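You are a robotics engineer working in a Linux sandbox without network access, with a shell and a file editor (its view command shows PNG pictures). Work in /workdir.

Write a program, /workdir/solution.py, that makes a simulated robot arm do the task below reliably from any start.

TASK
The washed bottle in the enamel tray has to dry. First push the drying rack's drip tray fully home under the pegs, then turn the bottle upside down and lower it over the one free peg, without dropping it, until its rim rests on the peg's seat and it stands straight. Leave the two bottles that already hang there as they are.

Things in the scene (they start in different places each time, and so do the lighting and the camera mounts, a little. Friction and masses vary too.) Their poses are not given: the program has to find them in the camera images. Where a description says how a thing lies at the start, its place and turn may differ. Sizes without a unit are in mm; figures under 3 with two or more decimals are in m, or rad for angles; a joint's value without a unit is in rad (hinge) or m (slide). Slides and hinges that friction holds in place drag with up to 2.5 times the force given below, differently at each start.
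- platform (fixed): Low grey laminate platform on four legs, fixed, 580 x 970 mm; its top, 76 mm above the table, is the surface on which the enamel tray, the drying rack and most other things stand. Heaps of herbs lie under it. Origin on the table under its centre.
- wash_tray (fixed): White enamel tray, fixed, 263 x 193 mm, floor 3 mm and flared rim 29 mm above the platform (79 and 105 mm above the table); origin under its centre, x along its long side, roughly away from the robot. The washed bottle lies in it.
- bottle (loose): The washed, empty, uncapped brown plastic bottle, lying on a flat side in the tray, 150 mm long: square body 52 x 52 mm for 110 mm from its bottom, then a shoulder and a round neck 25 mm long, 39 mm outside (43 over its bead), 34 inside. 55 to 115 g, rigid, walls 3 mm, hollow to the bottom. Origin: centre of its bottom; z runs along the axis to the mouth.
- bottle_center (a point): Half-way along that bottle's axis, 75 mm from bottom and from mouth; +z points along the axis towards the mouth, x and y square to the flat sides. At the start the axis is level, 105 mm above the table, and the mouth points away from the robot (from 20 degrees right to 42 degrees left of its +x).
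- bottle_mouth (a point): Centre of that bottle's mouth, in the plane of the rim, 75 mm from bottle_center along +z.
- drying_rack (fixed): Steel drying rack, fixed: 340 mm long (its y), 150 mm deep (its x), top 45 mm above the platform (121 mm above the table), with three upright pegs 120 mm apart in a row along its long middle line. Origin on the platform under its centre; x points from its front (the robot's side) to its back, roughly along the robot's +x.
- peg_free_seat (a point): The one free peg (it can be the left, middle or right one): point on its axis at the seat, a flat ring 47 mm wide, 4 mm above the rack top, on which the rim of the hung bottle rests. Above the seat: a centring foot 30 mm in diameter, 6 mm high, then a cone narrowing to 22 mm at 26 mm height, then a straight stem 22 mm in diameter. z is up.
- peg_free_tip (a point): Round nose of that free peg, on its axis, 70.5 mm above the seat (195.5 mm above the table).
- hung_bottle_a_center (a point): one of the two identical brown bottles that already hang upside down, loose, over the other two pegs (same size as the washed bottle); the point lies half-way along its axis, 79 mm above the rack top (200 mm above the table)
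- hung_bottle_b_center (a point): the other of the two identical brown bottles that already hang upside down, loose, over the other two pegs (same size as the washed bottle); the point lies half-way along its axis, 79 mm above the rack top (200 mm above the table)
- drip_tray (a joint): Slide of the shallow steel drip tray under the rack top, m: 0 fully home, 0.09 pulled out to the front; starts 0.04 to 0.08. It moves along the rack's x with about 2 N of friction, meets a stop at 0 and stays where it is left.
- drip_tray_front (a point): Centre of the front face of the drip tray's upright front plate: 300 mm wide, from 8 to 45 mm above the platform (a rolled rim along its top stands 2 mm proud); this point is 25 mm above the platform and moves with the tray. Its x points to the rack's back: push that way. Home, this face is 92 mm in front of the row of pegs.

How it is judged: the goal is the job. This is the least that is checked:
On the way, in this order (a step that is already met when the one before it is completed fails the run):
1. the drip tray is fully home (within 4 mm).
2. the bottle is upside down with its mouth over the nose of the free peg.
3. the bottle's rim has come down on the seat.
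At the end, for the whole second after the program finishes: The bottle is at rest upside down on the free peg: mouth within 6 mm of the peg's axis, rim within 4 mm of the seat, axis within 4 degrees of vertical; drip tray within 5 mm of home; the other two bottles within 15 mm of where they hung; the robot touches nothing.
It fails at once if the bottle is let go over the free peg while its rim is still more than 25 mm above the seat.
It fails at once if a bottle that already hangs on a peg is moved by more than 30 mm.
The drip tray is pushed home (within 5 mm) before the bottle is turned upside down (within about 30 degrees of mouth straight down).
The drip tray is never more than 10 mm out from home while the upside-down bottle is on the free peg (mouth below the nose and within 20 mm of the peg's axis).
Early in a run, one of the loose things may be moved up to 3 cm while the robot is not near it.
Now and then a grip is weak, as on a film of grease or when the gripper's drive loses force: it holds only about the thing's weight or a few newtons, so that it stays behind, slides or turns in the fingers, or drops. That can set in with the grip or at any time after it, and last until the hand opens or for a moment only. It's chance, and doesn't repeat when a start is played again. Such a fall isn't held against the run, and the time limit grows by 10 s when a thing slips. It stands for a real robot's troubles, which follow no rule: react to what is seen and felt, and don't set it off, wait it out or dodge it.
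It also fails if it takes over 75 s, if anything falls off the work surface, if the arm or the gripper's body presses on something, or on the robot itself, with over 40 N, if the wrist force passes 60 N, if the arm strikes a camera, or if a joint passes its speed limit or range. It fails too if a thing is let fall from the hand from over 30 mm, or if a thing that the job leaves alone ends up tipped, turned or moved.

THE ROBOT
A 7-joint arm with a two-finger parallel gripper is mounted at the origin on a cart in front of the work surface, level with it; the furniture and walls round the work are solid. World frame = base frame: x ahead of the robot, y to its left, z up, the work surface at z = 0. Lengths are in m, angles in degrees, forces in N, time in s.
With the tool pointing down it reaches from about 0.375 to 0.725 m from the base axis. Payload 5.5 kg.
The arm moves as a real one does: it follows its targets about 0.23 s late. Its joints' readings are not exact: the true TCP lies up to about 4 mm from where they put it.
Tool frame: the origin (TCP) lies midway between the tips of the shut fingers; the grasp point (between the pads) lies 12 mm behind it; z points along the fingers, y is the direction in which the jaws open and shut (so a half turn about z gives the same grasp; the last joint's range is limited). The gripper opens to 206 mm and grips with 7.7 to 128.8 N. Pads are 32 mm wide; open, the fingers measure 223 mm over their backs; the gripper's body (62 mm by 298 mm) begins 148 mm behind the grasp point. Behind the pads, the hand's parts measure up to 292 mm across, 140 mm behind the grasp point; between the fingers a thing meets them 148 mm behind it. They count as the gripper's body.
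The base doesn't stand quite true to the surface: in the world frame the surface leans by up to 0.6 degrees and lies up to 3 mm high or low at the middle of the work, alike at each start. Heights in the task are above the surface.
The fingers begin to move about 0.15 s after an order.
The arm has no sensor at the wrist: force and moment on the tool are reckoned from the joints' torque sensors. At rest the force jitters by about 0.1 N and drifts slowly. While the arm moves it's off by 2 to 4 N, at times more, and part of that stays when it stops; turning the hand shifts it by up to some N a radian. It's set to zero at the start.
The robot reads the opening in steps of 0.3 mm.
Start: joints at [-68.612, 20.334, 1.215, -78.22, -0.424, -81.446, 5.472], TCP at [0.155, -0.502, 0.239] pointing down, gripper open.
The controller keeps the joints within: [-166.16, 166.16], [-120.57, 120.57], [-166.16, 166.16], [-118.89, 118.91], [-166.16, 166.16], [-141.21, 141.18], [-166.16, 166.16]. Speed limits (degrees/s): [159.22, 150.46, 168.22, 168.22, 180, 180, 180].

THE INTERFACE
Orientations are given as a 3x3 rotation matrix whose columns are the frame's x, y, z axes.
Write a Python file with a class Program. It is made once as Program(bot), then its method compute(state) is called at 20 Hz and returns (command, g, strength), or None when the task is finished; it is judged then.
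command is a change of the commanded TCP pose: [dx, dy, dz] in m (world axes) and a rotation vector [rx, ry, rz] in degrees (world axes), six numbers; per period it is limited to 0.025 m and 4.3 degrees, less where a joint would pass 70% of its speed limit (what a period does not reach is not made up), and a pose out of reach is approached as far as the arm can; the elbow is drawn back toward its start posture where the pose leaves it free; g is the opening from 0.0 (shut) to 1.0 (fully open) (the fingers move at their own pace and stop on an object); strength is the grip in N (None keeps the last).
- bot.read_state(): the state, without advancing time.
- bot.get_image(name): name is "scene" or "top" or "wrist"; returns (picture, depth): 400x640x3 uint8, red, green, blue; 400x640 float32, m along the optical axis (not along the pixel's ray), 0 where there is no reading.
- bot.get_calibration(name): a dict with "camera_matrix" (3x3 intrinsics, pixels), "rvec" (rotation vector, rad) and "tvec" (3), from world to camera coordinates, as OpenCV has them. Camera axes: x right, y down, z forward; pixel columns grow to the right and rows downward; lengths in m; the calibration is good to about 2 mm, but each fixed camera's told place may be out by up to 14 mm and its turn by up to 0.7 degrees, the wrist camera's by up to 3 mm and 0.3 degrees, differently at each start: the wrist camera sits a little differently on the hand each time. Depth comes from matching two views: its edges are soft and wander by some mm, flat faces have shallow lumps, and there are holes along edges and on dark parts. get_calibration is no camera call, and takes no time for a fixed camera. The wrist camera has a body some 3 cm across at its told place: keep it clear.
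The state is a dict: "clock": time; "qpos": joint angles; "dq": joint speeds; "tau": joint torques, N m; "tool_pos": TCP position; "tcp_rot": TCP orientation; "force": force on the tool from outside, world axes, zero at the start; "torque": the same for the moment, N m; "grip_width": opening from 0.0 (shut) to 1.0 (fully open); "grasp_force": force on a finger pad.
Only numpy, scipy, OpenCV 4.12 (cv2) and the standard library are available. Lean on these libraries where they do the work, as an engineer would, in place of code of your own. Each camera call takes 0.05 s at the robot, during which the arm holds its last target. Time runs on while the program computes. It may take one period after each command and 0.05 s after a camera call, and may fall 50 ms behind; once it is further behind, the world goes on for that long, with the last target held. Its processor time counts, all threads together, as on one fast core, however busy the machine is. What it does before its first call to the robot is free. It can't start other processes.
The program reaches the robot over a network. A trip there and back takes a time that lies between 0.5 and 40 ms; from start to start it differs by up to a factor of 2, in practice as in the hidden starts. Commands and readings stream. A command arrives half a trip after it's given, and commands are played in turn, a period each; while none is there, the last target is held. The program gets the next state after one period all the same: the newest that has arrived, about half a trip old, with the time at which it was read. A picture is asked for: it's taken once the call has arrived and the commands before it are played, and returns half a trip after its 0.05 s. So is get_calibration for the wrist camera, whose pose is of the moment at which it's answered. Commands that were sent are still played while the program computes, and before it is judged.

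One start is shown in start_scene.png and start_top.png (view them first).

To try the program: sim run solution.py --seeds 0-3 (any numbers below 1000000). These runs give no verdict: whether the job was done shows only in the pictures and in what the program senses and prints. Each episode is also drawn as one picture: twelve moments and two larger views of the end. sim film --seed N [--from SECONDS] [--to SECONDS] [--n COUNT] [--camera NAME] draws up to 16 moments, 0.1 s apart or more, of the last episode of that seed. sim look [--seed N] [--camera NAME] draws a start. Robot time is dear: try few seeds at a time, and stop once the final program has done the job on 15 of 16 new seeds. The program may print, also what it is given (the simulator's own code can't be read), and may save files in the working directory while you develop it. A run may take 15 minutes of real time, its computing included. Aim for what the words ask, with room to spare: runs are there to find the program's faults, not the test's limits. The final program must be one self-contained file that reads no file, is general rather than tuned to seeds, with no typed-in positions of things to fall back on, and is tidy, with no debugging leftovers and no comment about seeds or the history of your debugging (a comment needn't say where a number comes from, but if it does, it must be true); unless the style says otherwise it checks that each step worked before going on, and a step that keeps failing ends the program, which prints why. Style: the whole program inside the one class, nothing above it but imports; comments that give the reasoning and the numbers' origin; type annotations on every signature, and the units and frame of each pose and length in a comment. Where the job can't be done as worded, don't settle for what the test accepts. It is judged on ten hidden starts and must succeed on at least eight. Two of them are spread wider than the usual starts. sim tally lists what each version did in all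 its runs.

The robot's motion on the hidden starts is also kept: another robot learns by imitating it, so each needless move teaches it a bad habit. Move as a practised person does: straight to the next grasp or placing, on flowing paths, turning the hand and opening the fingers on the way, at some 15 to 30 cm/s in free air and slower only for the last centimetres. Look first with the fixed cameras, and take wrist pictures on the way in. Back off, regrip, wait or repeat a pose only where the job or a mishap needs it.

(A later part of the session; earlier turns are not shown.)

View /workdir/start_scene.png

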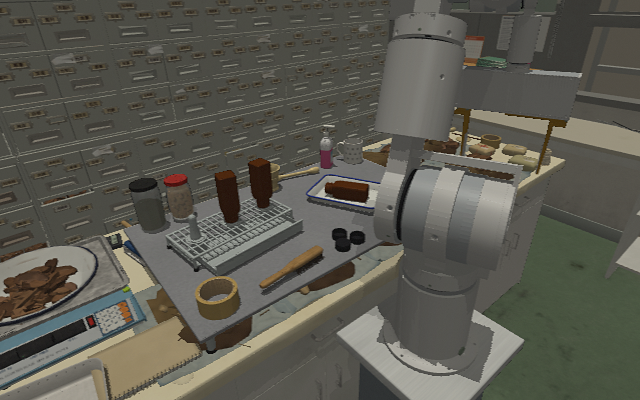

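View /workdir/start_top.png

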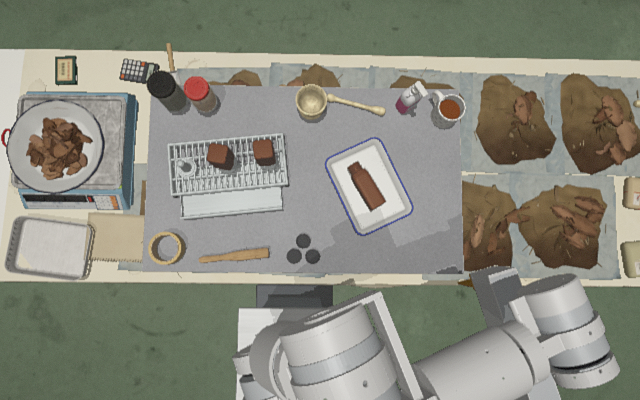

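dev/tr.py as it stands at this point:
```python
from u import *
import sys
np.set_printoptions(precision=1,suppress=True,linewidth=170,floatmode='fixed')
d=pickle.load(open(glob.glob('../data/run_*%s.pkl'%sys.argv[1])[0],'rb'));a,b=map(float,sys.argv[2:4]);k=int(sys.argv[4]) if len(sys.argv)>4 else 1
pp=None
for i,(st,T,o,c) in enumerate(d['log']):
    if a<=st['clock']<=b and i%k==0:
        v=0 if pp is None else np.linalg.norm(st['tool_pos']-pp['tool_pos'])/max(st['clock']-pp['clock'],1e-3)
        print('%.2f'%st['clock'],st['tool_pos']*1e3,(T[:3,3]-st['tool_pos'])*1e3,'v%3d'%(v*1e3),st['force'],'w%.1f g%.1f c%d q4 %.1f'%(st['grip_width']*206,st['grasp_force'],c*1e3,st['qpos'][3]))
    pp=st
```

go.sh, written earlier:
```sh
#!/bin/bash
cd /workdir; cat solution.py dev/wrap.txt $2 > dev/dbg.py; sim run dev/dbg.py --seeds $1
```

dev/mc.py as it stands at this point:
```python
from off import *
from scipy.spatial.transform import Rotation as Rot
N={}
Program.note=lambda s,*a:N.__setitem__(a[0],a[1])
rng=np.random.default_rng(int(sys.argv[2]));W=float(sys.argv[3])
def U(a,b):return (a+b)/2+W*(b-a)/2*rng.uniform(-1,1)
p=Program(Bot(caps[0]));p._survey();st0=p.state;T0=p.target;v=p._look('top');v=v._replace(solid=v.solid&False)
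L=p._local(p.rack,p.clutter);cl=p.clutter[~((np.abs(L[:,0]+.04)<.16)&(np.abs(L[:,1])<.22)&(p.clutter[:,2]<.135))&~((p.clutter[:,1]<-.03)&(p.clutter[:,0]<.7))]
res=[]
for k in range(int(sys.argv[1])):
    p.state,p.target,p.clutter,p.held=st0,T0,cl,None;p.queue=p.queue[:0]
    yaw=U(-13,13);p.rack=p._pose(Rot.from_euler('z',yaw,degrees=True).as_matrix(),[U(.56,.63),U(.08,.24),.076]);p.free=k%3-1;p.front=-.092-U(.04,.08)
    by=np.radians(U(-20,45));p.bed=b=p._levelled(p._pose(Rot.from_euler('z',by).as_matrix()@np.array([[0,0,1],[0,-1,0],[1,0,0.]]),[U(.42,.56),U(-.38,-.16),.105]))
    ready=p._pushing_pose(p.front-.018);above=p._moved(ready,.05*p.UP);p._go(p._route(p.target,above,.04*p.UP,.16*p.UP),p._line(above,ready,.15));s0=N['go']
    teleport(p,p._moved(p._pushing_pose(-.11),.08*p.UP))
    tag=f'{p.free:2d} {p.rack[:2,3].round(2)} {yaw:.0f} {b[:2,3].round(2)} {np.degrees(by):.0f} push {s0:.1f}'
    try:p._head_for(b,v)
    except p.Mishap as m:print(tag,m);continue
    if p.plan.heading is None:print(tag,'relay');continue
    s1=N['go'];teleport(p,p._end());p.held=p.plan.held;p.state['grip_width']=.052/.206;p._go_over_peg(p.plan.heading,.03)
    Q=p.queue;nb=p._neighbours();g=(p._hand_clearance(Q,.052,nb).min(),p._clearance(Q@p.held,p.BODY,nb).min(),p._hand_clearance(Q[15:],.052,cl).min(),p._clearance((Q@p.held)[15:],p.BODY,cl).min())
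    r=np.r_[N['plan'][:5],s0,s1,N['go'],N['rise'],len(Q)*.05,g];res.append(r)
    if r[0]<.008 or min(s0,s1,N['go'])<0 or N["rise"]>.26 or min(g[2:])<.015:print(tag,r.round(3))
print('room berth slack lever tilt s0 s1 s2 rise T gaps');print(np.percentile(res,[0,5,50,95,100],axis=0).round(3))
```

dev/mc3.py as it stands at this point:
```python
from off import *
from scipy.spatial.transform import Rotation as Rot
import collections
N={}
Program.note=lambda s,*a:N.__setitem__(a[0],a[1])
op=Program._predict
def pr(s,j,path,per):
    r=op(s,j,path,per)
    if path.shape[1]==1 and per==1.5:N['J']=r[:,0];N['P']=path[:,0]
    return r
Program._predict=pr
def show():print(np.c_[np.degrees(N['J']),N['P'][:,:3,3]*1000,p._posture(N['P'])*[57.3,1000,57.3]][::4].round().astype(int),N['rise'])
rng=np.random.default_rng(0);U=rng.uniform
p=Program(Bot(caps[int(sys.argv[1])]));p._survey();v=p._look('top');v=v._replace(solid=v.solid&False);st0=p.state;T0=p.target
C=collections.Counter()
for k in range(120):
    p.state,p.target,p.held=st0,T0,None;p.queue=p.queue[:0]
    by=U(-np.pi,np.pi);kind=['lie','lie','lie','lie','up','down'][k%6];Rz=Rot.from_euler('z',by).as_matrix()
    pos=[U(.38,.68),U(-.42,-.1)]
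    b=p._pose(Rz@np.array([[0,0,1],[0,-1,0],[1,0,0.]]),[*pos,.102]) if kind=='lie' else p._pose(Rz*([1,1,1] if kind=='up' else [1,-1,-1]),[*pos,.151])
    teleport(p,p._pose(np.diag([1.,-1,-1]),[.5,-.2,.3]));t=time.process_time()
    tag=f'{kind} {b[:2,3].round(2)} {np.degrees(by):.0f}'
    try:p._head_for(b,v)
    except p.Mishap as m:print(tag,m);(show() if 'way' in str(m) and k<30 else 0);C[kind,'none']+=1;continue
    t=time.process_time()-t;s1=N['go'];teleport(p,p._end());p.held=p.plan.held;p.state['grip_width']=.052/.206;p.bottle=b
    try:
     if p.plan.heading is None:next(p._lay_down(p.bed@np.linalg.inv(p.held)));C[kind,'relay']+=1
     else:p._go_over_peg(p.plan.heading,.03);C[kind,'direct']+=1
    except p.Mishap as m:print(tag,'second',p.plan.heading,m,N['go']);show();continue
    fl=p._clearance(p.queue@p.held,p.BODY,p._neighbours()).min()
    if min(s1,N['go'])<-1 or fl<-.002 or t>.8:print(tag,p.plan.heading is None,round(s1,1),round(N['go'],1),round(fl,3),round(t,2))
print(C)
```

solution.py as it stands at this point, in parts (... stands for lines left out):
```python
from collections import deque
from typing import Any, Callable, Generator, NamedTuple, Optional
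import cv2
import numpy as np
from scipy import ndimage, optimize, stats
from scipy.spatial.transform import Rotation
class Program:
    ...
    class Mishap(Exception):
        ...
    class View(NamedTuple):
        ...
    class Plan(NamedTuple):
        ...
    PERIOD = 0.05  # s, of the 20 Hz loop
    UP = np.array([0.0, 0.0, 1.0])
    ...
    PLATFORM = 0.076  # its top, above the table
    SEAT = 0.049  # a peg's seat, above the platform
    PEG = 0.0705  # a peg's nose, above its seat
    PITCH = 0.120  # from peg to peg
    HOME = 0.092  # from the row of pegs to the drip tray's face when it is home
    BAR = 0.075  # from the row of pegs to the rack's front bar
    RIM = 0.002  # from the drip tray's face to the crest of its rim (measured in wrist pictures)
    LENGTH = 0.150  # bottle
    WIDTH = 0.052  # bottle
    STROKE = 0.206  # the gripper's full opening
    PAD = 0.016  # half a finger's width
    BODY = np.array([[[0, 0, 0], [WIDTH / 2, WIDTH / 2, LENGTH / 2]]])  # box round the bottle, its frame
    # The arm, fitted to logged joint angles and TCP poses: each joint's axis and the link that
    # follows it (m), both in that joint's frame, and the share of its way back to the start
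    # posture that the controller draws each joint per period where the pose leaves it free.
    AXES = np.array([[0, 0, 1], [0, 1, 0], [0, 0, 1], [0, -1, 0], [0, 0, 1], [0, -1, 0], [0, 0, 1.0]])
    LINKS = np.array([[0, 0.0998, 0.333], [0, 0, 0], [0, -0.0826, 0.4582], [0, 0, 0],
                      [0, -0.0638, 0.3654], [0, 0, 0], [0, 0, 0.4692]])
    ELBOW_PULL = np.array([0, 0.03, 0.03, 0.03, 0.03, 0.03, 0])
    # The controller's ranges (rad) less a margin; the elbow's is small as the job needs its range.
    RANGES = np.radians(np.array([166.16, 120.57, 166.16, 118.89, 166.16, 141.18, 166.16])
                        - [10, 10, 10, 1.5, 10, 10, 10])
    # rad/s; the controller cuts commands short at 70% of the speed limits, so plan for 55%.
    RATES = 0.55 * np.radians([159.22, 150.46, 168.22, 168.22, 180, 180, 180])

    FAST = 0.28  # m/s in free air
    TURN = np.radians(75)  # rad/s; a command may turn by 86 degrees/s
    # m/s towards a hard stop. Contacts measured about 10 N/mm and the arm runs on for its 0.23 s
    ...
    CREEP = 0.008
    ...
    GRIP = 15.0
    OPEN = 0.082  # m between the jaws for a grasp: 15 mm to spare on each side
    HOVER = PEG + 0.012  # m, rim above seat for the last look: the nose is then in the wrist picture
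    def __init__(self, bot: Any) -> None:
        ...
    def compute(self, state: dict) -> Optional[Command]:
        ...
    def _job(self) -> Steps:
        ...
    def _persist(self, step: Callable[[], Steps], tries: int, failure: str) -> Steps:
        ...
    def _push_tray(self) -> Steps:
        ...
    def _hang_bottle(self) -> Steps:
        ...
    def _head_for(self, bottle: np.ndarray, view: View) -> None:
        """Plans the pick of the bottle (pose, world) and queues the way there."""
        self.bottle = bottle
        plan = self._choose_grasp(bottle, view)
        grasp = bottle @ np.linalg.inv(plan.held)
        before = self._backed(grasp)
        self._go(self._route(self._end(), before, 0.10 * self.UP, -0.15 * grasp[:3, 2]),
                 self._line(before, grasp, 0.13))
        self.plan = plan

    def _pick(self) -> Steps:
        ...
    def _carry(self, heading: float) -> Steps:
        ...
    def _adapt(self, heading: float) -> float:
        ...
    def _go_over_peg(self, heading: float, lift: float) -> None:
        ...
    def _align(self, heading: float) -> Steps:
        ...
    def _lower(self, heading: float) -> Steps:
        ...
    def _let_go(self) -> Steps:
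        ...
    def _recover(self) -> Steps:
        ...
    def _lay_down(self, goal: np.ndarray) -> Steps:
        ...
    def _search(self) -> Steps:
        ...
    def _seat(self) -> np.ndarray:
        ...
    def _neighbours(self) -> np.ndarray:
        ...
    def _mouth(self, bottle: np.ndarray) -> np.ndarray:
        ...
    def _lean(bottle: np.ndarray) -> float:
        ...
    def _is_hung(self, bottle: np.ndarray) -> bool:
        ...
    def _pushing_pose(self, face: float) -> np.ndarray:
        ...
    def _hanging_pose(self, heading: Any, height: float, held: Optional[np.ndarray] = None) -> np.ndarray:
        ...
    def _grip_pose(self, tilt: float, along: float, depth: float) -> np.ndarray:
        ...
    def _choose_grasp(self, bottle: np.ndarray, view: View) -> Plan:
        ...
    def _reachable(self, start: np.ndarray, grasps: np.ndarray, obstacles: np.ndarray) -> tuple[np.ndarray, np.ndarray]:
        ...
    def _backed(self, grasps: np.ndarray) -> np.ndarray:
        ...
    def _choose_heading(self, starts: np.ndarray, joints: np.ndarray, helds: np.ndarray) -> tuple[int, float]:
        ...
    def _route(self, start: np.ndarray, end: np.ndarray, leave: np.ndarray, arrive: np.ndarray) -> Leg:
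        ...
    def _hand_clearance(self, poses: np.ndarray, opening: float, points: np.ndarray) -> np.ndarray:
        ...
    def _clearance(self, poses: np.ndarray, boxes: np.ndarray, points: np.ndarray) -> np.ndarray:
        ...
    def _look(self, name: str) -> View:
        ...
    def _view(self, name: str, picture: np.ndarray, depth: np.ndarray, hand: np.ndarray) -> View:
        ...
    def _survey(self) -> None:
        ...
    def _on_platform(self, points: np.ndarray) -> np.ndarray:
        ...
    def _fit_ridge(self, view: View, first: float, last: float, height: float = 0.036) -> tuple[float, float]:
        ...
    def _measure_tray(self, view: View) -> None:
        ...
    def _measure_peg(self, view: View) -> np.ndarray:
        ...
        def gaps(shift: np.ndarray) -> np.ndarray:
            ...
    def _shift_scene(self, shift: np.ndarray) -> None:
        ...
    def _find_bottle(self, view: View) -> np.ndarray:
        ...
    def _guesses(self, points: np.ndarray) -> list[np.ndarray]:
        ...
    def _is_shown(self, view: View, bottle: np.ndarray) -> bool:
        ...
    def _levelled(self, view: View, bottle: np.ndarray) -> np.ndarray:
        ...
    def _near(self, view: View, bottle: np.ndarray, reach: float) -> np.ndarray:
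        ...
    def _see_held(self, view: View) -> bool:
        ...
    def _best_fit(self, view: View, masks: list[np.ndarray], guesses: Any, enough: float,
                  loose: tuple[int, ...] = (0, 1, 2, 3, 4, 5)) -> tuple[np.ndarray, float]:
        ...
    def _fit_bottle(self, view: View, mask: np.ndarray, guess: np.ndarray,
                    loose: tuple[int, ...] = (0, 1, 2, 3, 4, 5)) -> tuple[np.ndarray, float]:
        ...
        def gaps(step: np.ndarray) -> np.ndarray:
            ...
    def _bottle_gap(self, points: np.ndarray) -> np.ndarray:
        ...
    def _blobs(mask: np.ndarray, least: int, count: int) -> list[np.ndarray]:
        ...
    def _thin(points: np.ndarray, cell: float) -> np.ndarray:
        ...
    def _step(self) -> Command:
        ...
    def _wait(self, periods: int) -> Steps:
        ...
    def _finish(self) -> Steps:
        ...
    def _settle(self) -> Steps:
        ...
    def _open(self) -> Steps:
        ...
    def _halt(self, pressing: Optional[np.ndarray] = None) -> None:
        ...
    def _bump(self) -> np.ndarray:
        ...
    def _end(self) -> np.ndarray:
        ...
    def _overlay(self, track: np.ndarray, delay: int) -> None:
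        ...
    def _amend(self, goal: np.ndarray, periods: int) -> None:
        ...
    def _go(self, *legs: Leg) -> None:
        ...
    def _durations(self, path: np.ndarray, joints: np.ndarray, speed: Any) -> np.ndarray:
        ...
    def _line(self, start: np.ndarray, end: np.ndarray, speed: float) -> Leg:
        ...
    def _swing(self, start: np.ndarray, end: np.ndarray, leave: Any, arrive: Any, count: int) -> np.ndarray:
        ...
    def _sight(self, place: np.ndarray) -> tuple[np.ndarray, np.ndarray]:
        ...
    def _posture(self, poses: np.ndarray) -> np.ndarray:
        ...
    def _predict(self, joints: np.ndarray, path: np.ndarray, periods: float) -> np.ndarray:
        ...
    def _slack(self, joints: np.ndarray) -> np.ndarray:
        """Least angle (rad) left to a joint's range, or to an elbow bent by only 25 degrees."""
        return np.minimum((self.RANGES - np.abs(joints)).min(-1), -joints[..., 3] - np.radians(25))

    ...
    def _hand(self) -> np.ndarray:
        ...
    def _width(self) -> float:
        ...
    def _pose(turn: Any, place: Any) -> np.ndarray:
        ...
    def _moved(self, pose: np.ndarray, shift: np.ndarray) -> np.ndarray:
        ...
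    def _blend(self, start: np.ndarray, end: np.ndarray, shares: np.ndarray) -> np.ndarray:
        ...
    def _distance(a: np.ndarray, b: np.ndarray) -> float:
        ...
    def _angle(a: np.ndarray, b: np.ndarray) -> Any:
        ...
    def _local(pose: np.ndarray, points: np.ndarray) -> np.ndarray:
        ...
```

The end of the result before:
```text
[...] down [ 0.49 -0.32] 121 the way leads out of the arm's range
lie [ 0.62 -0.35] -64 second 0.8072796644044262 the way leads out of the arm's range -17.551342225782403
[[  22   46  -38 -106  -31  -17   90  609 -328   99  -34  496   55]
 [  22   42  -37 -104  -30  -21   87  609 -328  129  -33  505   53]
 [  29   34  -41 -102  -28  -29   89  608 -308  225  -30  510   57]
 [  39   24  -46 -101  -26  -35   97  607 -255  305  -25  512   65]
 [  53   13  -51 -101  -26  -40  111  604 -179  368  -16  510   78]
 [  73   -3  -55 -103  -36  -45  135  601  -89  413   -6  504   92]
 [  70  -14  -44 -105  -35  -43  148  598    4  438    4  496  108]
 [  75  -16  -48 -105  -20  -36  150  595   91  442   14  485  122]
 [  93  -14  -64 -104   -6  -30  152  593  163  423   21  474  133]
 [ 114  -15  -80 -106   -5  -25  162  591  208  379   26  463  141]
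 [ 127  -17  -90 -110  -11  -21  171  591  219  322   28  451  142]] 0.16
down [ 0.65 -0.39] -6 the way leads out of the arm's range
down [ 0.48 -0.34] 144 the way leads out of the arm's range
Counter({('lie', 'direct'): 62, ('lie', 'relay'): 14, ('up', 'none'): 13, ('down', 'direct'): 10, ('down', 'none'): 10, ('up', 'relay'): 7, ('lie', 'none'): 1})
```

```bash
cd /workdir; python3 - <<'E'
s=open('/workdir/solution.py').read()
def rep(a,b):
    global s
    assert s.count(a)==1,(s.count(a),a)
    s=s.replace(a,b)
rep("        grasp = bottle @ np.linalg.inv(plan.held)\n","        grasp = plan.bottle @ np.linalg.inv(plan.held)\n")
rep("- [10, 10, 10, 1.5, 10, 10, 10])","- [10, 10, 90, 1.5, 10, 10, 10])")
rep("# The controller's ranges (rad) less a margin; the elbow's is small as the job needs its range.","# The controller's ranges (rad) less a margin. Joint 4's is small as the job needs its range,\n    # joint 3's is large so that the elbow stays on top.")
rep("bent by only 25 degrees","bent by only 20 degrees");rep("-joints[..., 3] - np.radians(25))","-joints[..., 3] - np.radians(20))")
open('/workdir/solution.py','w').write(s)
E
cd dev; export OMP_NUM_THREADS=1 OPENBLAS_NUM_THREADS=1; python3 mc2.py 1 | grep -v '^up' & python3 mc2.py 0 | grep -v '^up' > /tmp/x; sed -i 's/p._levelled(p._pose/p._levelled(v,p._pose/' mc.py;  python3 mc.py 200 3 1.6; wait; cat /tmp/x
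mk(){ sed "s/COND/$2/; s/TICKS/$3/; s/GAP/$4/" inj.txt > inj_$1.txt; }
mk early "t>0.3" 2 0.0527; mk late "t>2.3" 8 0.06
cat > inj_relay.txt <<'E'

_Dbg = Program
class Program(_Dbg):
    def _choose_heading(s,*a):
        if not hasattr(s,'laid'): raise s.Mishap('forced')
        return super()._choose_heading(*a)
    def _lay_down(s,g):
        s.laid=1; yield from super()._lay_down(g)
E
```

```bash
cd /workdir; f(){ grep -v -e bounds -e ' rise ' -e ' go ' -e ' tray -' -e depth -e front; }; dev/go.sh 14 dev/inj_early.txt | f; dev/go.sh 15 dev/inj_relay.txt | f;  dev/go.sh 6 dev/inj_late.txt | f
```

```text
lie [ 0.62 -0.42] 157 True 9.9 -3.5 0.0 0.05
Counter({('lie', 'direct'): 65, ('down', 'direct'): 20, ('up', 'none'): 17, ('lie', 'relay'): 15, ('up', 'relay'): 3})
 0 [0.61 0.12] -20 [ 0.56 -0.11] -25 push 11.7 relay
lie [ 0.62 -0.42] 157 True 9.9 -3.3 0.0 0.05
lie [ 0.67 -0.42] 154 there is no free grasp of the bottle within reach
lie [ 0.62 -0.35] -64 second 0.8072796644044262 the way leads out of the arm's range -17.551342225782403
Counter({('lie', 'direct'): 63, ('down', 'direct'): 20, ('up', 'relay'): 18, ('lie', 'relay'): 15, ('up', 'none'): 2, ('lie', 'none'): 1})
Traceback (most recent call last):
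  File "/workdir/dev/mc.py", line 20, in <module>
    s1=N['go'];teleport(p,p._end());p.held=p.plan.held;p.state['grip_width']=.052/.206;p._go_over_peg(p.plan.heading,.03)
                                                                                       ~~~~~~~~~~~~~~^^^^^^^^^^^^^^^^^^^^
  File "/workdir/solution.py", line 317, in _go_over_peg
    self._go(self._line(self._end(), lifted, 0.15),
    ~~~~~~~~^^^^^^^^^^^^^^^^^^^^^^^^^^^^^^^^^^^^^^^
  File "/workdir/solution.py", line 1009, in _go
    raise self.Mishap("the way leads out of the arm's range")
solution.Program.Mishap: the way leads out of the arm's range
```

```text
seed 14: ran (23.64 s, 0.33 s of it while the program computed)
  peaks (forces smoothed over 0.04 s; joint_speed as a share of its limit): {'wrist_N': 30.78, 'joint_speed': 0.31}
  printed:
    /workdir/data/run_22743385830.pkl
    0.08 find [ 0.4153 -0.389   0.1032] [ 0.748  -0.6636 -0.0112] [0.043  0.0315 0.9986] 0.9473 True
    5.58 find [ 0.4174 -0.388   0.1053] [ 0.7483 -0.6629  0.0237] [0.0173 0.0551 0.9983] 0.9378 True
    5.58 plan [ 0.0214  0.0528  3.3077  0.0319 20.     47.1414  0.    ]
    6.50 peg 386 [ 0.0021 -0.0112  0.0018] 0.9922
    7.97 refit [-0.0049  0.0025 -0.0052] [ 0.7428 -0.6695 -0.003 ] [ 0.7485 -0.6631  0.    ] 0.9419
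    INJECT 9.775
    10.04 held [-0.0023  0.      0.0091] 0.8912 0.9147 0.0
    At 10.0 s: the grip gave way as the bottle was lifted.
    12.82 find [ 0.4143 -0.3978  0.102 ] [ 0.7395 -0.6732 -0.0056] [ 0.0044 -0.0034  1.    ] 0.9435 True
    12.82 plan [ 0.0238  0.0536  3.3618  0.0319 20.     46.0648  0.    ]
    13.01 refit [-0.0002 -0.0005  0.0003] [ 0.7384 -0.6743  0.0003] [ 0.7395 -0.6732  0.    ] 0.9438
    15.33 held [-0.0006 -0.0002  0.001 ] 0.2808 0.9212 14.9669
    16.50 held [0.0006 0.0001 0.0003] 0.0924 0.9122 14.9555
    17.68 held [-0.      0.0001 -0.0001] 0.0453 0.9051 14.9535
    18.54 held [ 0.      0.0001 -0.    ] 0.0284 0.9027 14.9669
    18.59 peg 394 [0.0003 0.0002 0.0016] 0.9266
    18.59 align [-0.0007  0.0009  0.0854] [ 0.001  -0.0017 -1.    ]
    20.74 rim [ 0.0001 -0.0005  0.0004]
    22.27 end [ 0.0009 -0.0007 -0.0009] [ 0.0076  0.0123 -0.9999] 0.9446
    Done: the drip tray is home and the bottle stands on the free peg.
seed 14 drawn, picture: /workdir/pics/film_27_14.png
1 run
seed 15: ran (24.43 s, 0.33 s of it while the program computed)
  peaks (forces smoothed over 0.04 s; joint_speed as a share of its limit): {'wrist_N': 21.94, 'joint_speed': 0.41}
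  printed:
    /workdir/data/run_22782787572.pkl
    0.10 find [ 0.4483 -0.3494  0.1051] [ 0.9866  0.1614 -0.0259] [-0.0032  0.1776  0.9841] 0.8779 True
    5.47 find [ 0.4543 -0.3505  0.1074] [ 0.9862  0.1632 -0.0281] [-0.0008  0.1747  0.9846] 0.8821 True
    6.43 peg 378 [-0.0007  0.0033 -0.0007] 0.9789
    8.37 refit [-0.0058 -0.0037 -0.0043] [0.9903 0.1326 0.0419] [0.9866 0.1632 0.    ] 0.8346
    At 11.2 s: the bottle had to be laid back in the tray for a better grasp.
    12.80 find [ 0.4561 -0.346   0.1033] [ 0.9852  0.1711 -0.0002] [-0.0003  0.0026  1.    ] 0.9562 True
    12.80 plan [ 0.0713  0.0671 16.5828  0.0127 25.     68.7865 -1.    ]
    12.97 refit [ 0.0002 -0.0006  0.    ] [ 0.9853  0.1706 -0.0022] [0.9852 0.1711 0.    ] 0.9473
    15.46 held [ 0.0005 -0.0034 -0.0001] 0.0837 0.9108 14.9879
    16.64 held [ 0.0001 -0.0001  0.0001] 0.0591 0.9036 14.9743
    17.48 held [-0.0002  0.0002 -0.0002] 0.0558 0.9146 14.9747
    18.36 held [ 0.0001 -0.0002  0.    ] 0.278 0.8926 14.9888
    18.41 peg 362 [ 0.0032 -0.0054  0.0022] 0.9532
    18.41 align [-0.0037  0.0067  0.0845] [ 0.0035  0.0011 -1.    ]
    19.34 held [0.0001 0.0001 0.    ] 0.1933 0.9023 14.9889
    19.39 peg 389 [-0.0004  0.0003 -0.0006] 0.9615
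    19.39 align [-0.0008  0.0006  0.0822] [-0.0031 -0.0018 -1.    ]
    21.49 rim [ 0.0002 -0.0005  0.0011]
    23.02 end [-0.      0.0009  0.0002] [ 0.0088  0.0164 -0.9998] 0.9156
    Done: the drip tray is home and the bottle stands on the free peg.
seed 15 drawn, picture: /workdir/pics/film_28_15.png
1 run
seed 6: ran (24.24 s, 0.42 s of it while the program computed)
  peaks (forces smoothed over 0.04 s; joint_speed as a share of its limit): {'wrist_N': 22.46, 'joint_speed': 0.46}
  printed:
    /workdir/data/run_22846675653.pkl
    0.09 find [ 0.4426 -0.3213  0.1045] [ 0.826   0.5632 -0.0222] [-0.0639  0.1328  0.9891] 0.901 True
    4.99 find [ 0.4468 -0.3205  0.1065] [ 0.8364  0.547  -0.0352] [-0.1007  0.2165  0.9711] 0.8843 True
    4.99 plan [  0.0598   0.0665  23.268    0.0127  25.     -60.7941   1.    ]
    5.93 peg 365 [0.0012 0.0084 0.0026] 0.9727
    7.26 refit [-0.0047  0.0021 -0.0057] [0.8282 0.5604 0.0097] [0.8369 0.5473 0.    ] 0.9285
    9.38 held [-0.0013 -0.0002  0.0017] 0.6789 0.912 15.0002
    10.56 held [-0.0001  0.     -0.0001] 0.0754 0.9165 14.995
    INJECT 11.1083
    At 11.6 s: the bottle is no longer seen between the fingers.
    At 11.9 s: the bottle has slid out of the fingers.
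    13.12 find [0.3898 0.0665 0.103 ] [ 0.3583  0.9333 -0.0221] [0.0243 0.0144 0.9996] 0.9359 True
    13.12 plan [  0.06     0.1061   5.7249   0.0527  25.     -60.051    1.    ]
    14.84 refit [-0.0041 -0.0022  0.0012] [0.3544 0.9351 0.006 ] [0.3584 0.9336 0.    ] 0.9455
    16.92 held [ 0.0003 -0.0002  0.0004] 0.5565 0.9381 14.9785
    18.09 held [-0.0001  0.0003  0.    ] 0.1216 0.9159 14.9756
    19.12 held [ 0.0002 -0.0005 -0.0001] 0.0671 0.9255 14.9783
    19.17 peg 294 [-0.002   0.0016 -0.0029] 0.8407
    19.17 align [ 0.0027 -0.0013  0.0942] [ 0.0062  0.0083 -0.9999]
    21.32 rim [-0.0005 -0.0016  0.0006]
    22.84 end [-0.0003 -0.0015 -0.0002] [ 0.0113  0.0087 -0.9999] 0.949
    Done: the drip tray is home and the bottle stands on the free peg.
seed 6 drawn, picture: /workdir/pics/film_29_6.png
1 run
```

View /workdir/pics/film_29_6.png

```bash
cd /workdir/dev; python3 tr.py 5830 9.2 12.4 2; python3 - <<'E'
s=open('mc.py').read()
s=s.replace("p._go_over_peg(p.plan.heading,.03)\n","\n    try:p._go_over_peg(p.plan.heading,.03)\n    except p.Mishap:print(tag,'CARRY',N['plan'].round(3),N['rise'],N['go'],np.degrees(N['J'][p._slack(N['J']).argmin()]).round(),p._slack(N['J']).argmin());continue\n").replace(".206;\n",".206\n")
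s=s.replace("rng=np","op=Program._predict\ndef pr(s,j,path,per):\n    r=op(s,j,path,per)\n    if path.shape[1]==1 and per==1.5:N['J']=r[:,0]\n    return r\nProgram._predict=pr\nrng=np")
open('mc.py','w').write(s)
E
export OMP_NUM_THREADS=1 OPENBLAS_NUM_THREADS=1; for k in 3 4 5; do python3 mc.py 250 $k 1.7 > /tmp/m$k & done; wait; cat /tmp/m[345]
```

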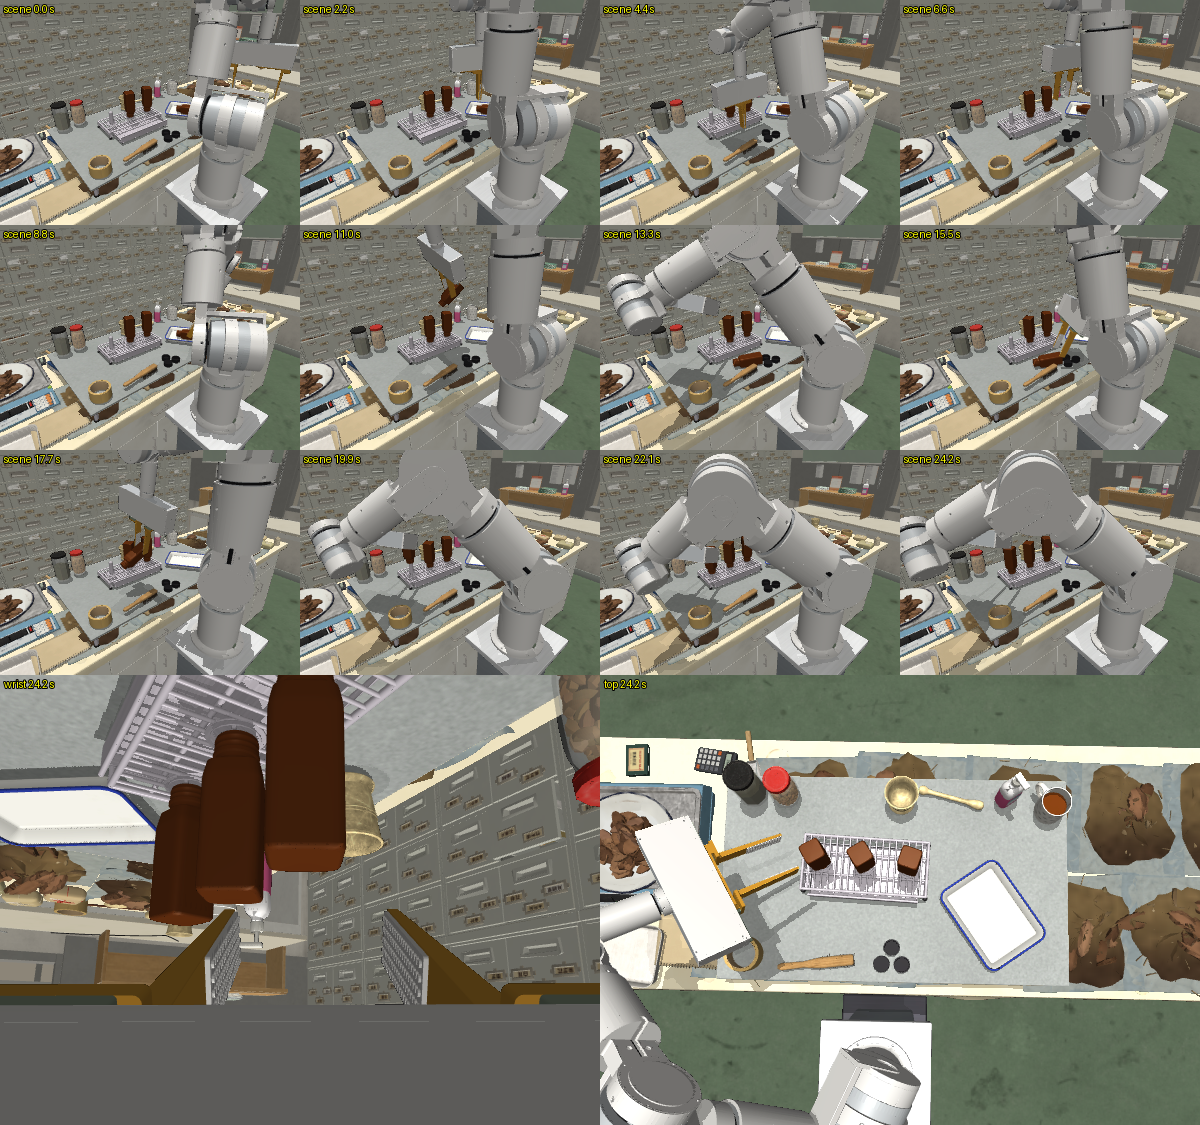

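```text
9.22 [ 395.8 -380.2   96.6] [0.2 0.3 2.1] v  1 [1.0 0.1 0.5] w82.0 g0.0 c0 q4 -112.0
9.32 [ 395.8 -380.2   96.6] [0.2 0.3 2.1] v  0 [0.6 0.1 0.2] w69.8 g0.0 c0 q4 -112.0
9.43 [ 395.7 -380.0   96.6] [0.3 0.2 2.2] v  3 [ 1.3 -1.4  5.0] w52.1 g15.0 c17 q4 -112.0
9.53 [ 395.4 -379.5   96.6] [ 0.6 -0.4  3.6] v  6 [ 0.9 -0.2  1.4] w52.1 g15.0 c0 q4 -111.9
9.62 [ 395.5 -379.3   96.8] [ 0.6 -0.6  8.5] v  3 [ 0.6 -0.1  0.0] w52.1 g15.0 c0 q4 -111.8
9.72 [ 395.2 -379.2   97.7] [ 0.9 -0.4 18.8] v 13 [ 0.3  0.1 -0.6] w52.1 g15.0 c0 q4 -111.7
9.82 [ 395.3 -379.0  100.9] [ 1.2  0.3 33.5] v 40 [ 0.3  0.2 -2.9] w52.1 g15.0 c0 q4 -111.5
9.93 [ 395.4 -379.2  108.7] [ 2.3  3.0 49.0] v 91 [-0.2  1.1 -3.7] w52.1 g15.0 c0 q4 -111.0
10.09 [ 397.0 -379.3  134.6] [ 1.8  5.4 35.8] v170 [ 1.1 -0.3 -1.5] w51.8 g15.0 c0 q4 -109.8
10.19 [ 399.4 -378.3  152.0] [-0.6  4.3 18.4] v165 [ 0.6 -1.2 -0.8] w51.8 g15.0 c0 q4 -109.3
10.29 [ 400.5 -376.1  164.1] [-1.6  2.1  6.3] v106 [ 0.2  0.3 -0.5] w51.8 g15.0 c0 q4 -109.0
10.39 [ 400.4 -374.7  169.0] [-1.6  0.6  0.9] v 35 [-0.3 -0.1 -1.7] w51.8 g15.0 c0 q4 -108.9
10.49 [ 399.3 -374.0  169.4] [-0.7 -0.4 -2.4] v 12 [-0.1 -0.5 -2.6] w51.8 g15.0 c0 q4 -108.9
10.59 [ 398.8 -373.9  169.2] [-0.7 -1.4 -9.7] v  2 [ 0.0 -0.7 -1.7] w51.8 g15.0 c0 q4 -108.9
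10.69 [ 398.8 -373.9  169.2] [ -1.4  -2.8 -21.4] v  0 [ 0.2 -0.3 -1.5] w51.8 g15.0 c0 q4 -108.9
10.79 [ 397.7 -375.4  167.4] [ -1.2  -2.8 -32.6] v 38 [-1.4  1.7 -0.7] w51.8 g15.0 c0 q4 -108.9
10.89 [ 399.1 -378.9  160.9] [ -3.1  -0.5 -36.6] v 90 [1.1 0.2 1.0] w51.8 g15.0 c0 q4 -109.0
10.99 [ 398.6 -379.0  147.6] [ -2.9  -0.9 -30.5] v144 [ 0.9  0.6 -1.2] w51.8 g15.0 c0 q4 -109.4
11.09 [ 396.2 -378.8  133.5] [ -0.5  -1.2 -21.2] v136 [ 0.5 -0.6 -2.1] w51.8 g15.0 c0 q4 -109.9
11.19 [ 394.9 -379.7  123.5] [ 0.8 -0.3  0.0] v 88 [-9.2  4.0 26.8] w51.8 g15.2 c0 q4 -110.2
11.29 [ 396.1 -381.8  118.9] [-0.4  1.8  4.7] v 44 [-3.7  7.8 29.6] w52.1 g15.0 c0 q4 -110.4
11.39 [ 396.1 -381.8  117.9] [-0.4  1.8  5.6] v  0 [-1.1  5.8 25.9] w52.1 g15.0 c0 q4 -110.4
11.49 [ 395.4 -381.0  117.7] [0.3 1.0 5.8] v 20 [ 0.6 -0.4  0.2] w54.8 g0.0 c0 q4 -110.4
11.59 [ 393.7 -379.1  117.2] [ 1.9 -0.9  6.4] v 19 [ 0.7  0.2 -0.4] w74.7 g0.0 c0 q4 -110.3
11.69 [ 394.0 -379.6  119.1] [ 1.7 -0.4  5.1] v 26 [ 0.8  0.0 -0.9] w81.2 g0.0 c0 q4 -110.2
11.79 [ 395.1 -380.5  121.6] [0.1 0.9 6.5] v 27 [ 0.3 -0.7 -1.5] w81.8 g0.0 c0 q4 -110.0
11.89 [ 395.9 -380.2  123.2] [-1.7  1.5 14.8] v 16 [ 0.6 -0.0 -1.6] w82.0 g0.0 c0 q4 -109.9
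11.99 [ 395.3 -379.4  125.4] [-2.7  2.1 28.5] v 29 [ 0.3 -0.2 -2.8] w82.0 g0.0 c0 q4 -109.8
12.09 [ 393.9 -378.6  131.3] [-3.2  3.1 41.5] v 73 [ 0.4  0.4 -2.7] w82.0 g0.0 c0 q4 -109.4
12.19 [ 392.8 -377.8  142.9] [-3.9  3.8 47.0] v131 [ 0.1  0.4 -2.9] w82.0 g0.0 c0 q4 -108.6
12.29 [ 392.2 -376.8  159.0] [-4.5  3.9 42.7] v168 [ 0.7 -0.2 -1.0] w82.0 g0.0 c0 q4 -107.5
12.39 [ 391.7 -375.7  176.4] [-4.6  3.4 30.8] v174 [ 0.4  0.2 -0.3] w82.0 g0.0 c0 q4 -106.2
 0 [0.62 0.05] -15 [ 0.47 -0.24] 14 push 8.5 CARRY [  0.018   0.064   5.03    0.015  35.    -51.962   0.   ] 0.16 -17.137214059110715 [ -28.   12.   93. -116.  -60.  -97.  -41.] 34
 0 [0.61 0.11] -21 [ 0.56 -0.1 ] -27 push 12.3 relay
 0 [0.61 0.24] 8 [ 0.52 -0.45] 2 push 13.6 [ 0.02   0.084  6.339  0.016 45.    13.581 19.119 -3.265  0.16   4.2    0.016  0.003  0.132  0.097]
 0 [0.61 0.08] -10 [ 0.49 -0.15] 57 push 4.0 CARRY [  0.021   0.075   3.749   0.016  45.    -46.491   0.   ] 0.32 -25.20460206489992 [ -71.  -45.  101. -111.   -1.  -51.  -95.] 42
 1 [0.55 0.04] 1 [ 0.52 -0.18] 38 push 2.9 CARRY [  0.06    0.101  19.836   0.013  25.    -58.176   1.   ] 0.32 -53.22451853077595 [ -71.  -49.  129. -101.  -19.  -80.  -54.] 39
 0 [0.6  0.07] -6 [ 0.39 -0.23] 37 push 6.3 CARRY [  0.009   0.08    5.346   0.016  45.    -53.495   0.   ] 0.12 -16.206102972130168 [ -32.    7.   92. -109.  -48.  -91.  -53.] 35
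 0 [0.55 0.16] -9 [ 0.47 -0.09] 53 push 1.6 CARRY [  0.019   0.115   4.947   0.016  45.    -46.613   0.   ] 0.32 -19.843248837665477 [ -64.  -56.   96. -106.   12.  -61. -100.] 42
 1 [0.57 0.06] 21 [ 0.53 -0.1 ] 61 push 2.5 CARRY [  0.071   0.106  22.793   0.013  25.    -57.451   1.   ] 0.32 -91.24210191712694 [ -74.    1.  167. -108.  -43. -121.  -21.] 34
 0 [0.56 0.1 ] -1 [ 0.48 -0.3 ] -9 push 2.1 [ 0.005  0.079  4.983  0.011 15.     2.057 16.063  2.756  0.12   3.45   0.016  0.003  0.136  0.105]
 1 [0.64 0.08] -4 [ 0.54 -0.15] -2 push 5.1 [ 0.058  0.067  7.852  0.012 20.     5.142  5.729  5.287  0.28   3.95   0.016  0.003  0.101  0.085]
 0 [0.59 0.2 ] 4 [ 0.4  -0.39] 41 push 1.5 CARRY [  0.018   0.115   3.855   0.016  45.    -35.227   0.   ] 0.16 -4.3553825812237665 [ -13.    6.   81. -111.  -50.  -84.  -60.] 36
 1 [0.59 0.28] 3 [ 0.39 -0.39] -9 push 13.8 CARRY [  0.053   0.076   7.185   0.015  35.    -40.526   1.   ] 0.16 -7.389922058783847 [  -7.   12.   84.  -90.  -47. -106.  -36.] 28
 0 [0.55 0.23] 18 [ 0.49 -0.24] -20 push 1.7 [ 0.007  0.087  4.297  0.011 10.     1.651 16.709  6.066  0.16   3.75   0.016  0.003  0.137  0.12 ]
 1 [0.65 0.06] -20 [ 0.49 -0.16] 35 push 16.3 [ 0.05   0.051 13.308  0.013 25.    16.258 11.448 -3.3    0.28   3.9    0.016  0.003  0.091  0.07 ]
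 0 [0.57 0.23] 5 [ 0.44 -0.22] 29 push 7.0 [ 0.02   0.113  1.961  0.033 25.     7.021 10.762 -0.571  0.12   3.45   0.016  0.003  0.135  0.118]
 0 [0.55 0.15] 17 [ 0.57 -0.11] 49 push 1.8 [ 0.021  0.114  5.538  0.016 45.     1.801 15.505  8.682  0.32   4.55   0.016  0.003  0.141  0.115]
 1 [0.55 0.04] -9 [ 0.43 -0.2 ] 5 push 3.2 [ 0.057  0.067  6.198  0.011 15.     3.19   4.928  3.35   0.28   3.9    0.016  0.003  0.139  0.099]
 0 [0.57 0.07] 9 [ 0.57 -0.14] 51 push 2.2 [ 0.025  0.115  4.076  0.016 45.     2.161 16.562  7.166  0.32   4.55   0.016  0.     0.141  0.105]
 0 [0.62 0.03] -16 [ 0.47 -0.2 ] 59 push 5.7 CARRY [  0.023   0.078   6.209   0.016  45.    -51.668   0.   ] 0.28 -34.4840120560774 [ -76.  -34.  111. -113.  -16.  -55.  -80.] 42
room berth slack lever tilt s0 s1 s2 rise T gaps
[[ 0.005  0.032  1.961  0.01   0.     0.282  0.842 -3.3    0.     2.6    0.006  0.     0.077  0.016]
 [ 0.02   0.047  4.074  0.011 10.     1.226  3.428  1.738  0.     2.898  0.016  0.003  0.097  0.056]
 [ 0.054  0.079  8.46   0.013 25.     6.332 10.096  7.493  0.12   3.575  0.016  0.003  0.123  0.086]
 [ 0.072  0.114 25.621  0.016 45.    19.46  29.632 25.506  0.16   4.35   0.016  0.003  0.139  0.118]
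 [ 0.077  0.137 32.192  0.056 45.    27.987 39.401 36.459  0.32   4.75   0.016  0.003  0.142  0.124]]
 0 [0.54 0.24] -12 [ 0.49 -0.43] -17 push 3.2 [ 0.035  0.112  5.929  0.016 40.     3.168  8.331 -2.516  0.16   4.15   0.016  0.003  0.136  0.122]
 0 [0.59 0.05] -5 [ 0.49 -0.23] 11 push 1.9 CARRY [  0.01    0.097   1.71    0.034  30.    -51.741   0.   ] 0.16 -7.137891210919599 [ -19.    7.   83. -119.  -59.  -96.  -38.] 34
 1 [0.65 0.09] -11 [ 0.61 -0.19] 49 push 11.5 [ 0.053  0.053 32.663  0.013 25.    11.529 31.234 23.613  0.32   4.05   0.016  0.003  0.08   0.065]
 0 [0.54 0.28] 13 [ 0.52 -0.16] -7 push -0.0 [ 0.016  0.045  4.934  0.011 10.    -0.002 16.506  3.384  0.12   3.6    0.016  0.003  0.127  0.101]
 1 [0.64 0.16] -12 [ 0.55 -0.1 ] 34 push 10.7 CARRY [  0.049   0.046  13.744   0.013  25.    -31.418   1.   ] 0.32 -24.146329798197893 [ -17.   16.  100. -111.  -75. -103.  -35.] 31
 0 [0.55 0.09] -22 [ 0.55 -0.11] 42 push 0.2 CARRY [  0.027   0.114   4.893   0.014  30.    -53.767   0.   ] 0.32 -44.33332419929381 [ -65.  -43.  120. -119.  -21.  -63.  -56.] 42
 1 [0.59 0.06] -4 [ 0.6  -0.18] 57 push 2.1 [ 0.057  0.095 29.452  0.013 25.     2.056 19.289 18.268  0.32   3.95   0.016  0.003  0.14   0.092]
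 0 [0.55 0.09] 1 [ 0.41 -0.21] 48 push 2.7 CARRY [  0.017   0.138   9.121   0.056  45.    -59.478   0.   ] 0.12 -4.749867907494811 [ -18.    7.   81. -101.  -44. -101.  -52.] 35
 0 [0.64 0.04] -1 [ 0.51 -0.11] 19 push 10.6 [ 0.016  0.081  2.411  0.011 10.    10.572 12.151  5.087  0.32   4.45   0.016  0.003  0.141  0.082]
 0 [0.6  0.26] 3 [ 0.48 -0.2 ] 29 push 10.3 CARRY [  0.025   0.074   4.946   0.016  45.    -30.563   0.   ] 0.12 -13.738255528174443 [ -20.    4.   90. -109.  -48.  -82.  -60.] 34
 1 [0.54 0.22] 16 [ 0.47 -0.17] 24 push 0.6 [ 0.059  0.107  4.887  0.015 35.     0.587  2.807 -0.753  0.12   3.5    0.016  0.003  0.135  0.101]
 0 [0.54 0.12] 4 [ 0.53 -0.14] 41 push 2.1 CARRY [  0.017   0.143  12.796   0.056  45.    -56.717   0.   ] 0.32 -20.554228690547777 [-70. -52.  97. -99.   7. -71. -94.] 42
 1 [0.65 0.18] -19 [ 0.6 -0.1] -21 push 23.7 relay
 1 [0.54 0.11] 14 [ 0.47 -0.15] 41 push 2.0 CARRY [  0.064   0.108  13.24    0.013  25.    -50.974   1.   ] 0.2 -4.828382179641272 [   1.   10.   81. -105.  -53. -111.  -27.] 30
 0 [0.55 0.26] -6 [ 0.39 -0.26] 20 push 3.2 CARRY [  0.028   0.089   4.392   0.013  25.    -37.414   0.   ] 0.12 -5.116041705077735 [  -2.    8.   81. -113.  -53. -100.  -31.] 30
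 1 [0.55 0.27] 9 [ 0.37 -0.32] 67 push -0.1 [ 0.055  0.096 19.21   0.013 25.    -0.074 22.986 15.855  0.16   4.3    0.016  0.003  0.138  0.087]
 1 [0.61 0.09] -18 [ 0.46 -0.15] 52 push 4.8 [ 0.052  0.07  17.492  0.013 25.     4.788 15.248 -2.702  0.28   3.95   0.016  0.003  0.102  0.085]
 0 [0.6  0.17] -4 [ 0.49 -0.39] -11 push 9.6 CARRY [  0.023   0.103   3.306   0.016  40.    -38.06    0.   ] 0.16 -10.48610975963586 [ -20.    4.   87. -116.  -53.  -84.  -51.] 35
 1 [0.55 0.03] 17 [ 0.49 -0.18] 27 push 2.3 CARRY [  0.07    0.103  11.421   0.013  25.    -58.935   1.   ] 0.32 -47.26316169385512 [ -66.  -51.  123. -105.  -15.  -77.  -57.] 39
 1 [0.57 0.07] 12 [ 0.55 -0.1 ] 12 push 2.6 [ 0.065  0.111  5.948  0.013 25.     2.58   3.912  3.216  0.32   4.     0.007  0.     0.14   0.123]
 0 [0.55 0.05] 1 [ 0.49 -0.09] -39 push 3.0 CARRY [ 0.008  0.087  1.361  0.011 10.    48.853  0.   ] 0.32 -17.63006134667973 [  97.  -52.  -94. -110.   43.  -28.   76.] 39
room berth slack lever tilt s0 s1 s2 rise T gaps
[[ 0.011  0.038  2.411  0.01   0.    -0.074  2.644 -2.702  0.     2.75   0.003  0.     0.078  0.031]
 [ 0.017  0.047  3.729  0.011 10.     1.104  3.031  1.092  0.     2.9    0.016  0.003  0.1    0.057]
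 [ 0.054  0.081  7.564  0.013 25.     6.183  9.648  7.305  0.12   3.575  0.016  0.003  0.123  0.088]
 [ 0.073  0.114 27.264  0.016 45.    20.069 28.595 26.83   0.16   4.35   0.016  0.003  0.139  0.119]
 [ 0.076  0.143 34.809  0.056 45.    29.878 37.593 34.051  0.32   4.75   0.016  0.003  0.141  0.124]]
 0 [0.63 0.13] -5 [ 0.59 -0.09] 25 push 6.7 CARRY [  0.022   0.064   4.845   0.016  40.    -39.568   0.   ] 0.32 -36.84263187152738 [ -67.  -36.  113. -117.  -23.  -50.  -75.] 42
 0 [0.56 0.12] -22 [ 0.49 -0.29] 56 push -0.4 [ 0.033  0.102  7.307  0.013 25.    -0.358 20.166  5.634  0.12   3.2    0.016  0.003  0.138  0.106]
 1 [0.54 0.04] -14 [ 0.51 -0.09] 3 push 3.3 [ 0.06   0.096  8.13   0.052 10.     3.308  6.32   6.189  0.32   4.1    0.     0.     0.148  0.102]
 1 [0.63 0.03] -11 [ 0.59 -0.15] -36 push 12.5 there is no free grasp of the bottle within reach
 1 [0.58 0.03] -11 [ 0.51 -0.23] -42 push 2.7 relay
 0 [0.56 0.13] 3 [ 0.49 -0.19] 23 push 1.8 CARRY [  0.008   0.13    5.451   0.055  35.    -49.714   0.   ] 0.16 -38.35182259611589 [ -62.  -38.  115. -111.  -20.  -67.  -67.] 42
 1 [0.61 0.03] -15 [ 0.51 -0.11] -5 push 8.8 [ 0.055  0.052  6.729  0.011 15.     8.762  4.505  4.749  0.32   4.1    0.016  0.     0.093  0.069]
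 0 [0.58 0.03] -5 [ 0.42 -0.3 ] -37 push 2.5 [ 0.005  0.102  1.767  0.011 15.     2.503  4.997 -0.043  0.12   3.65   0.016  0.003  0.136  0.119]
 0 [0.61 0.07] -16 [ 0.37 -0.44] 24 push 10.8 CARRY [  0.025   0.071   6.365   0.016  45.    -50.089   0.   ] 0.16 -6.3191220039235985 [ -27.    4.   82. -108.  -48.  -86.  -58.] 35
 1 [0.56 0.26] 7 [ 0.41 -0.28] 10 push 5.6 CARRY [  0.054   0.09    5.478   0.015  35.    -39.942   1.   ] 0.16 -41.00159473559394 [ -28.   11.  117.  -96.  -48. -109.  -31.] 29
 0 [0.63 0.04] 8 [ 0.53 -0.13] 55 push 9.9 [ 0.03   0.099 10.634  0.016 45.     9.94  22.19  13.861  0.32   4.6    0.016  0.003  0.141  0.086]
 1 [0.57 0.06] -13 [ 0.44 -0.12] 33 push 2.4 CARRY [  0.054   0.092   5.337   0.013  25.    -58.855   1.   ] 0.32 -45.83273041835729 [-77. -59. 122. -92. -13. -77. -65.] 39
 1 [0.59 0.05] -11 [ 0.55 -0.08] -33 push 2.0 there is no free grasp of the bottle within reach
 0 [0.54 0.03] -2 [ 0.37 -0.1 ] 26 push 2.7 [ 0.007  0.047  0.466  0.01  -0.     2.726  2.694  1.877  0.12   3.9    0.007  0.003  0.129  0.117]
 0 [0.56 0.03] -14 [ 0.52 -0.13] 1 push 2.7 [ 0.012  0.127  3.99   0.031 15.     2.745  5.231 -1.627  0.32   3.95   0.     0.     0.14   0.124]
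 0 [0.6  0.04] -18 [ 0.55 -0.09] 38 push 6.2 CARRY [  0.022   0.087   5.21    0.016  45.    -53.502   0.   ] 0.32 -31.988144295055715 [ -73.  -37.  108. -113.  -13.  -57.  -81.] 42
 0 [0.64 0.28] -4 [ 0.42 -0.38] -6 push 23.9 CARRY [  0.032   0.059   6.944   0.015  35.    -33.184   0.   ] 0.16 -17.75952512649105 [ -21.    8.   94. -107.  -56.  -92.  -43.] 31
 1 [0.65 0.06] -9 [ 0.58 -0.22] 61 push 9.7 [ 0.052  0.058 34.371  0.013 25.     9.66  30.925 30.266  0.28   3.85   0.016  0.003  0.093  0.07 ]
 0 [0.55 0.1 ] 4 [ 0.37 -0.11] 24 push 2.6 [ 0.004  0.047  1.341  0.01  -0.     2.576  4.304  2.745  0.12   3.9    0.004  0.003  0.129  0.117]
room berth slack lever tilt s0 s1 s2 rise T gaps
[[ 0.004  0.03   0.466  0.01   0.    -0.358  2.262 -1.627  0.     2.7    0.     0.     0.073  0.027]
 [ 0.018  0.046  3.797  0.01   5.     1.173  3.203  1.314  0.     2.85   0.016  0.003  0.098  0.055]
 [ 0.054  0.082  7.856  0.013 25.     6.216  8.824  7.396  0.12   3.6    0.016  0.003  0.124  0.088]
 [ 0.071  0.115 26.378  0.03  45.    19.229 29.066 25.994  0.16   4.352  0.016  0.003  0.139  0.12 ]
 [ 0.075  0.135 34.371  0.052 45.    27.896 36.997 33.283  0.32   4.7    0.016  0.003  0.148  0.126]]
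```

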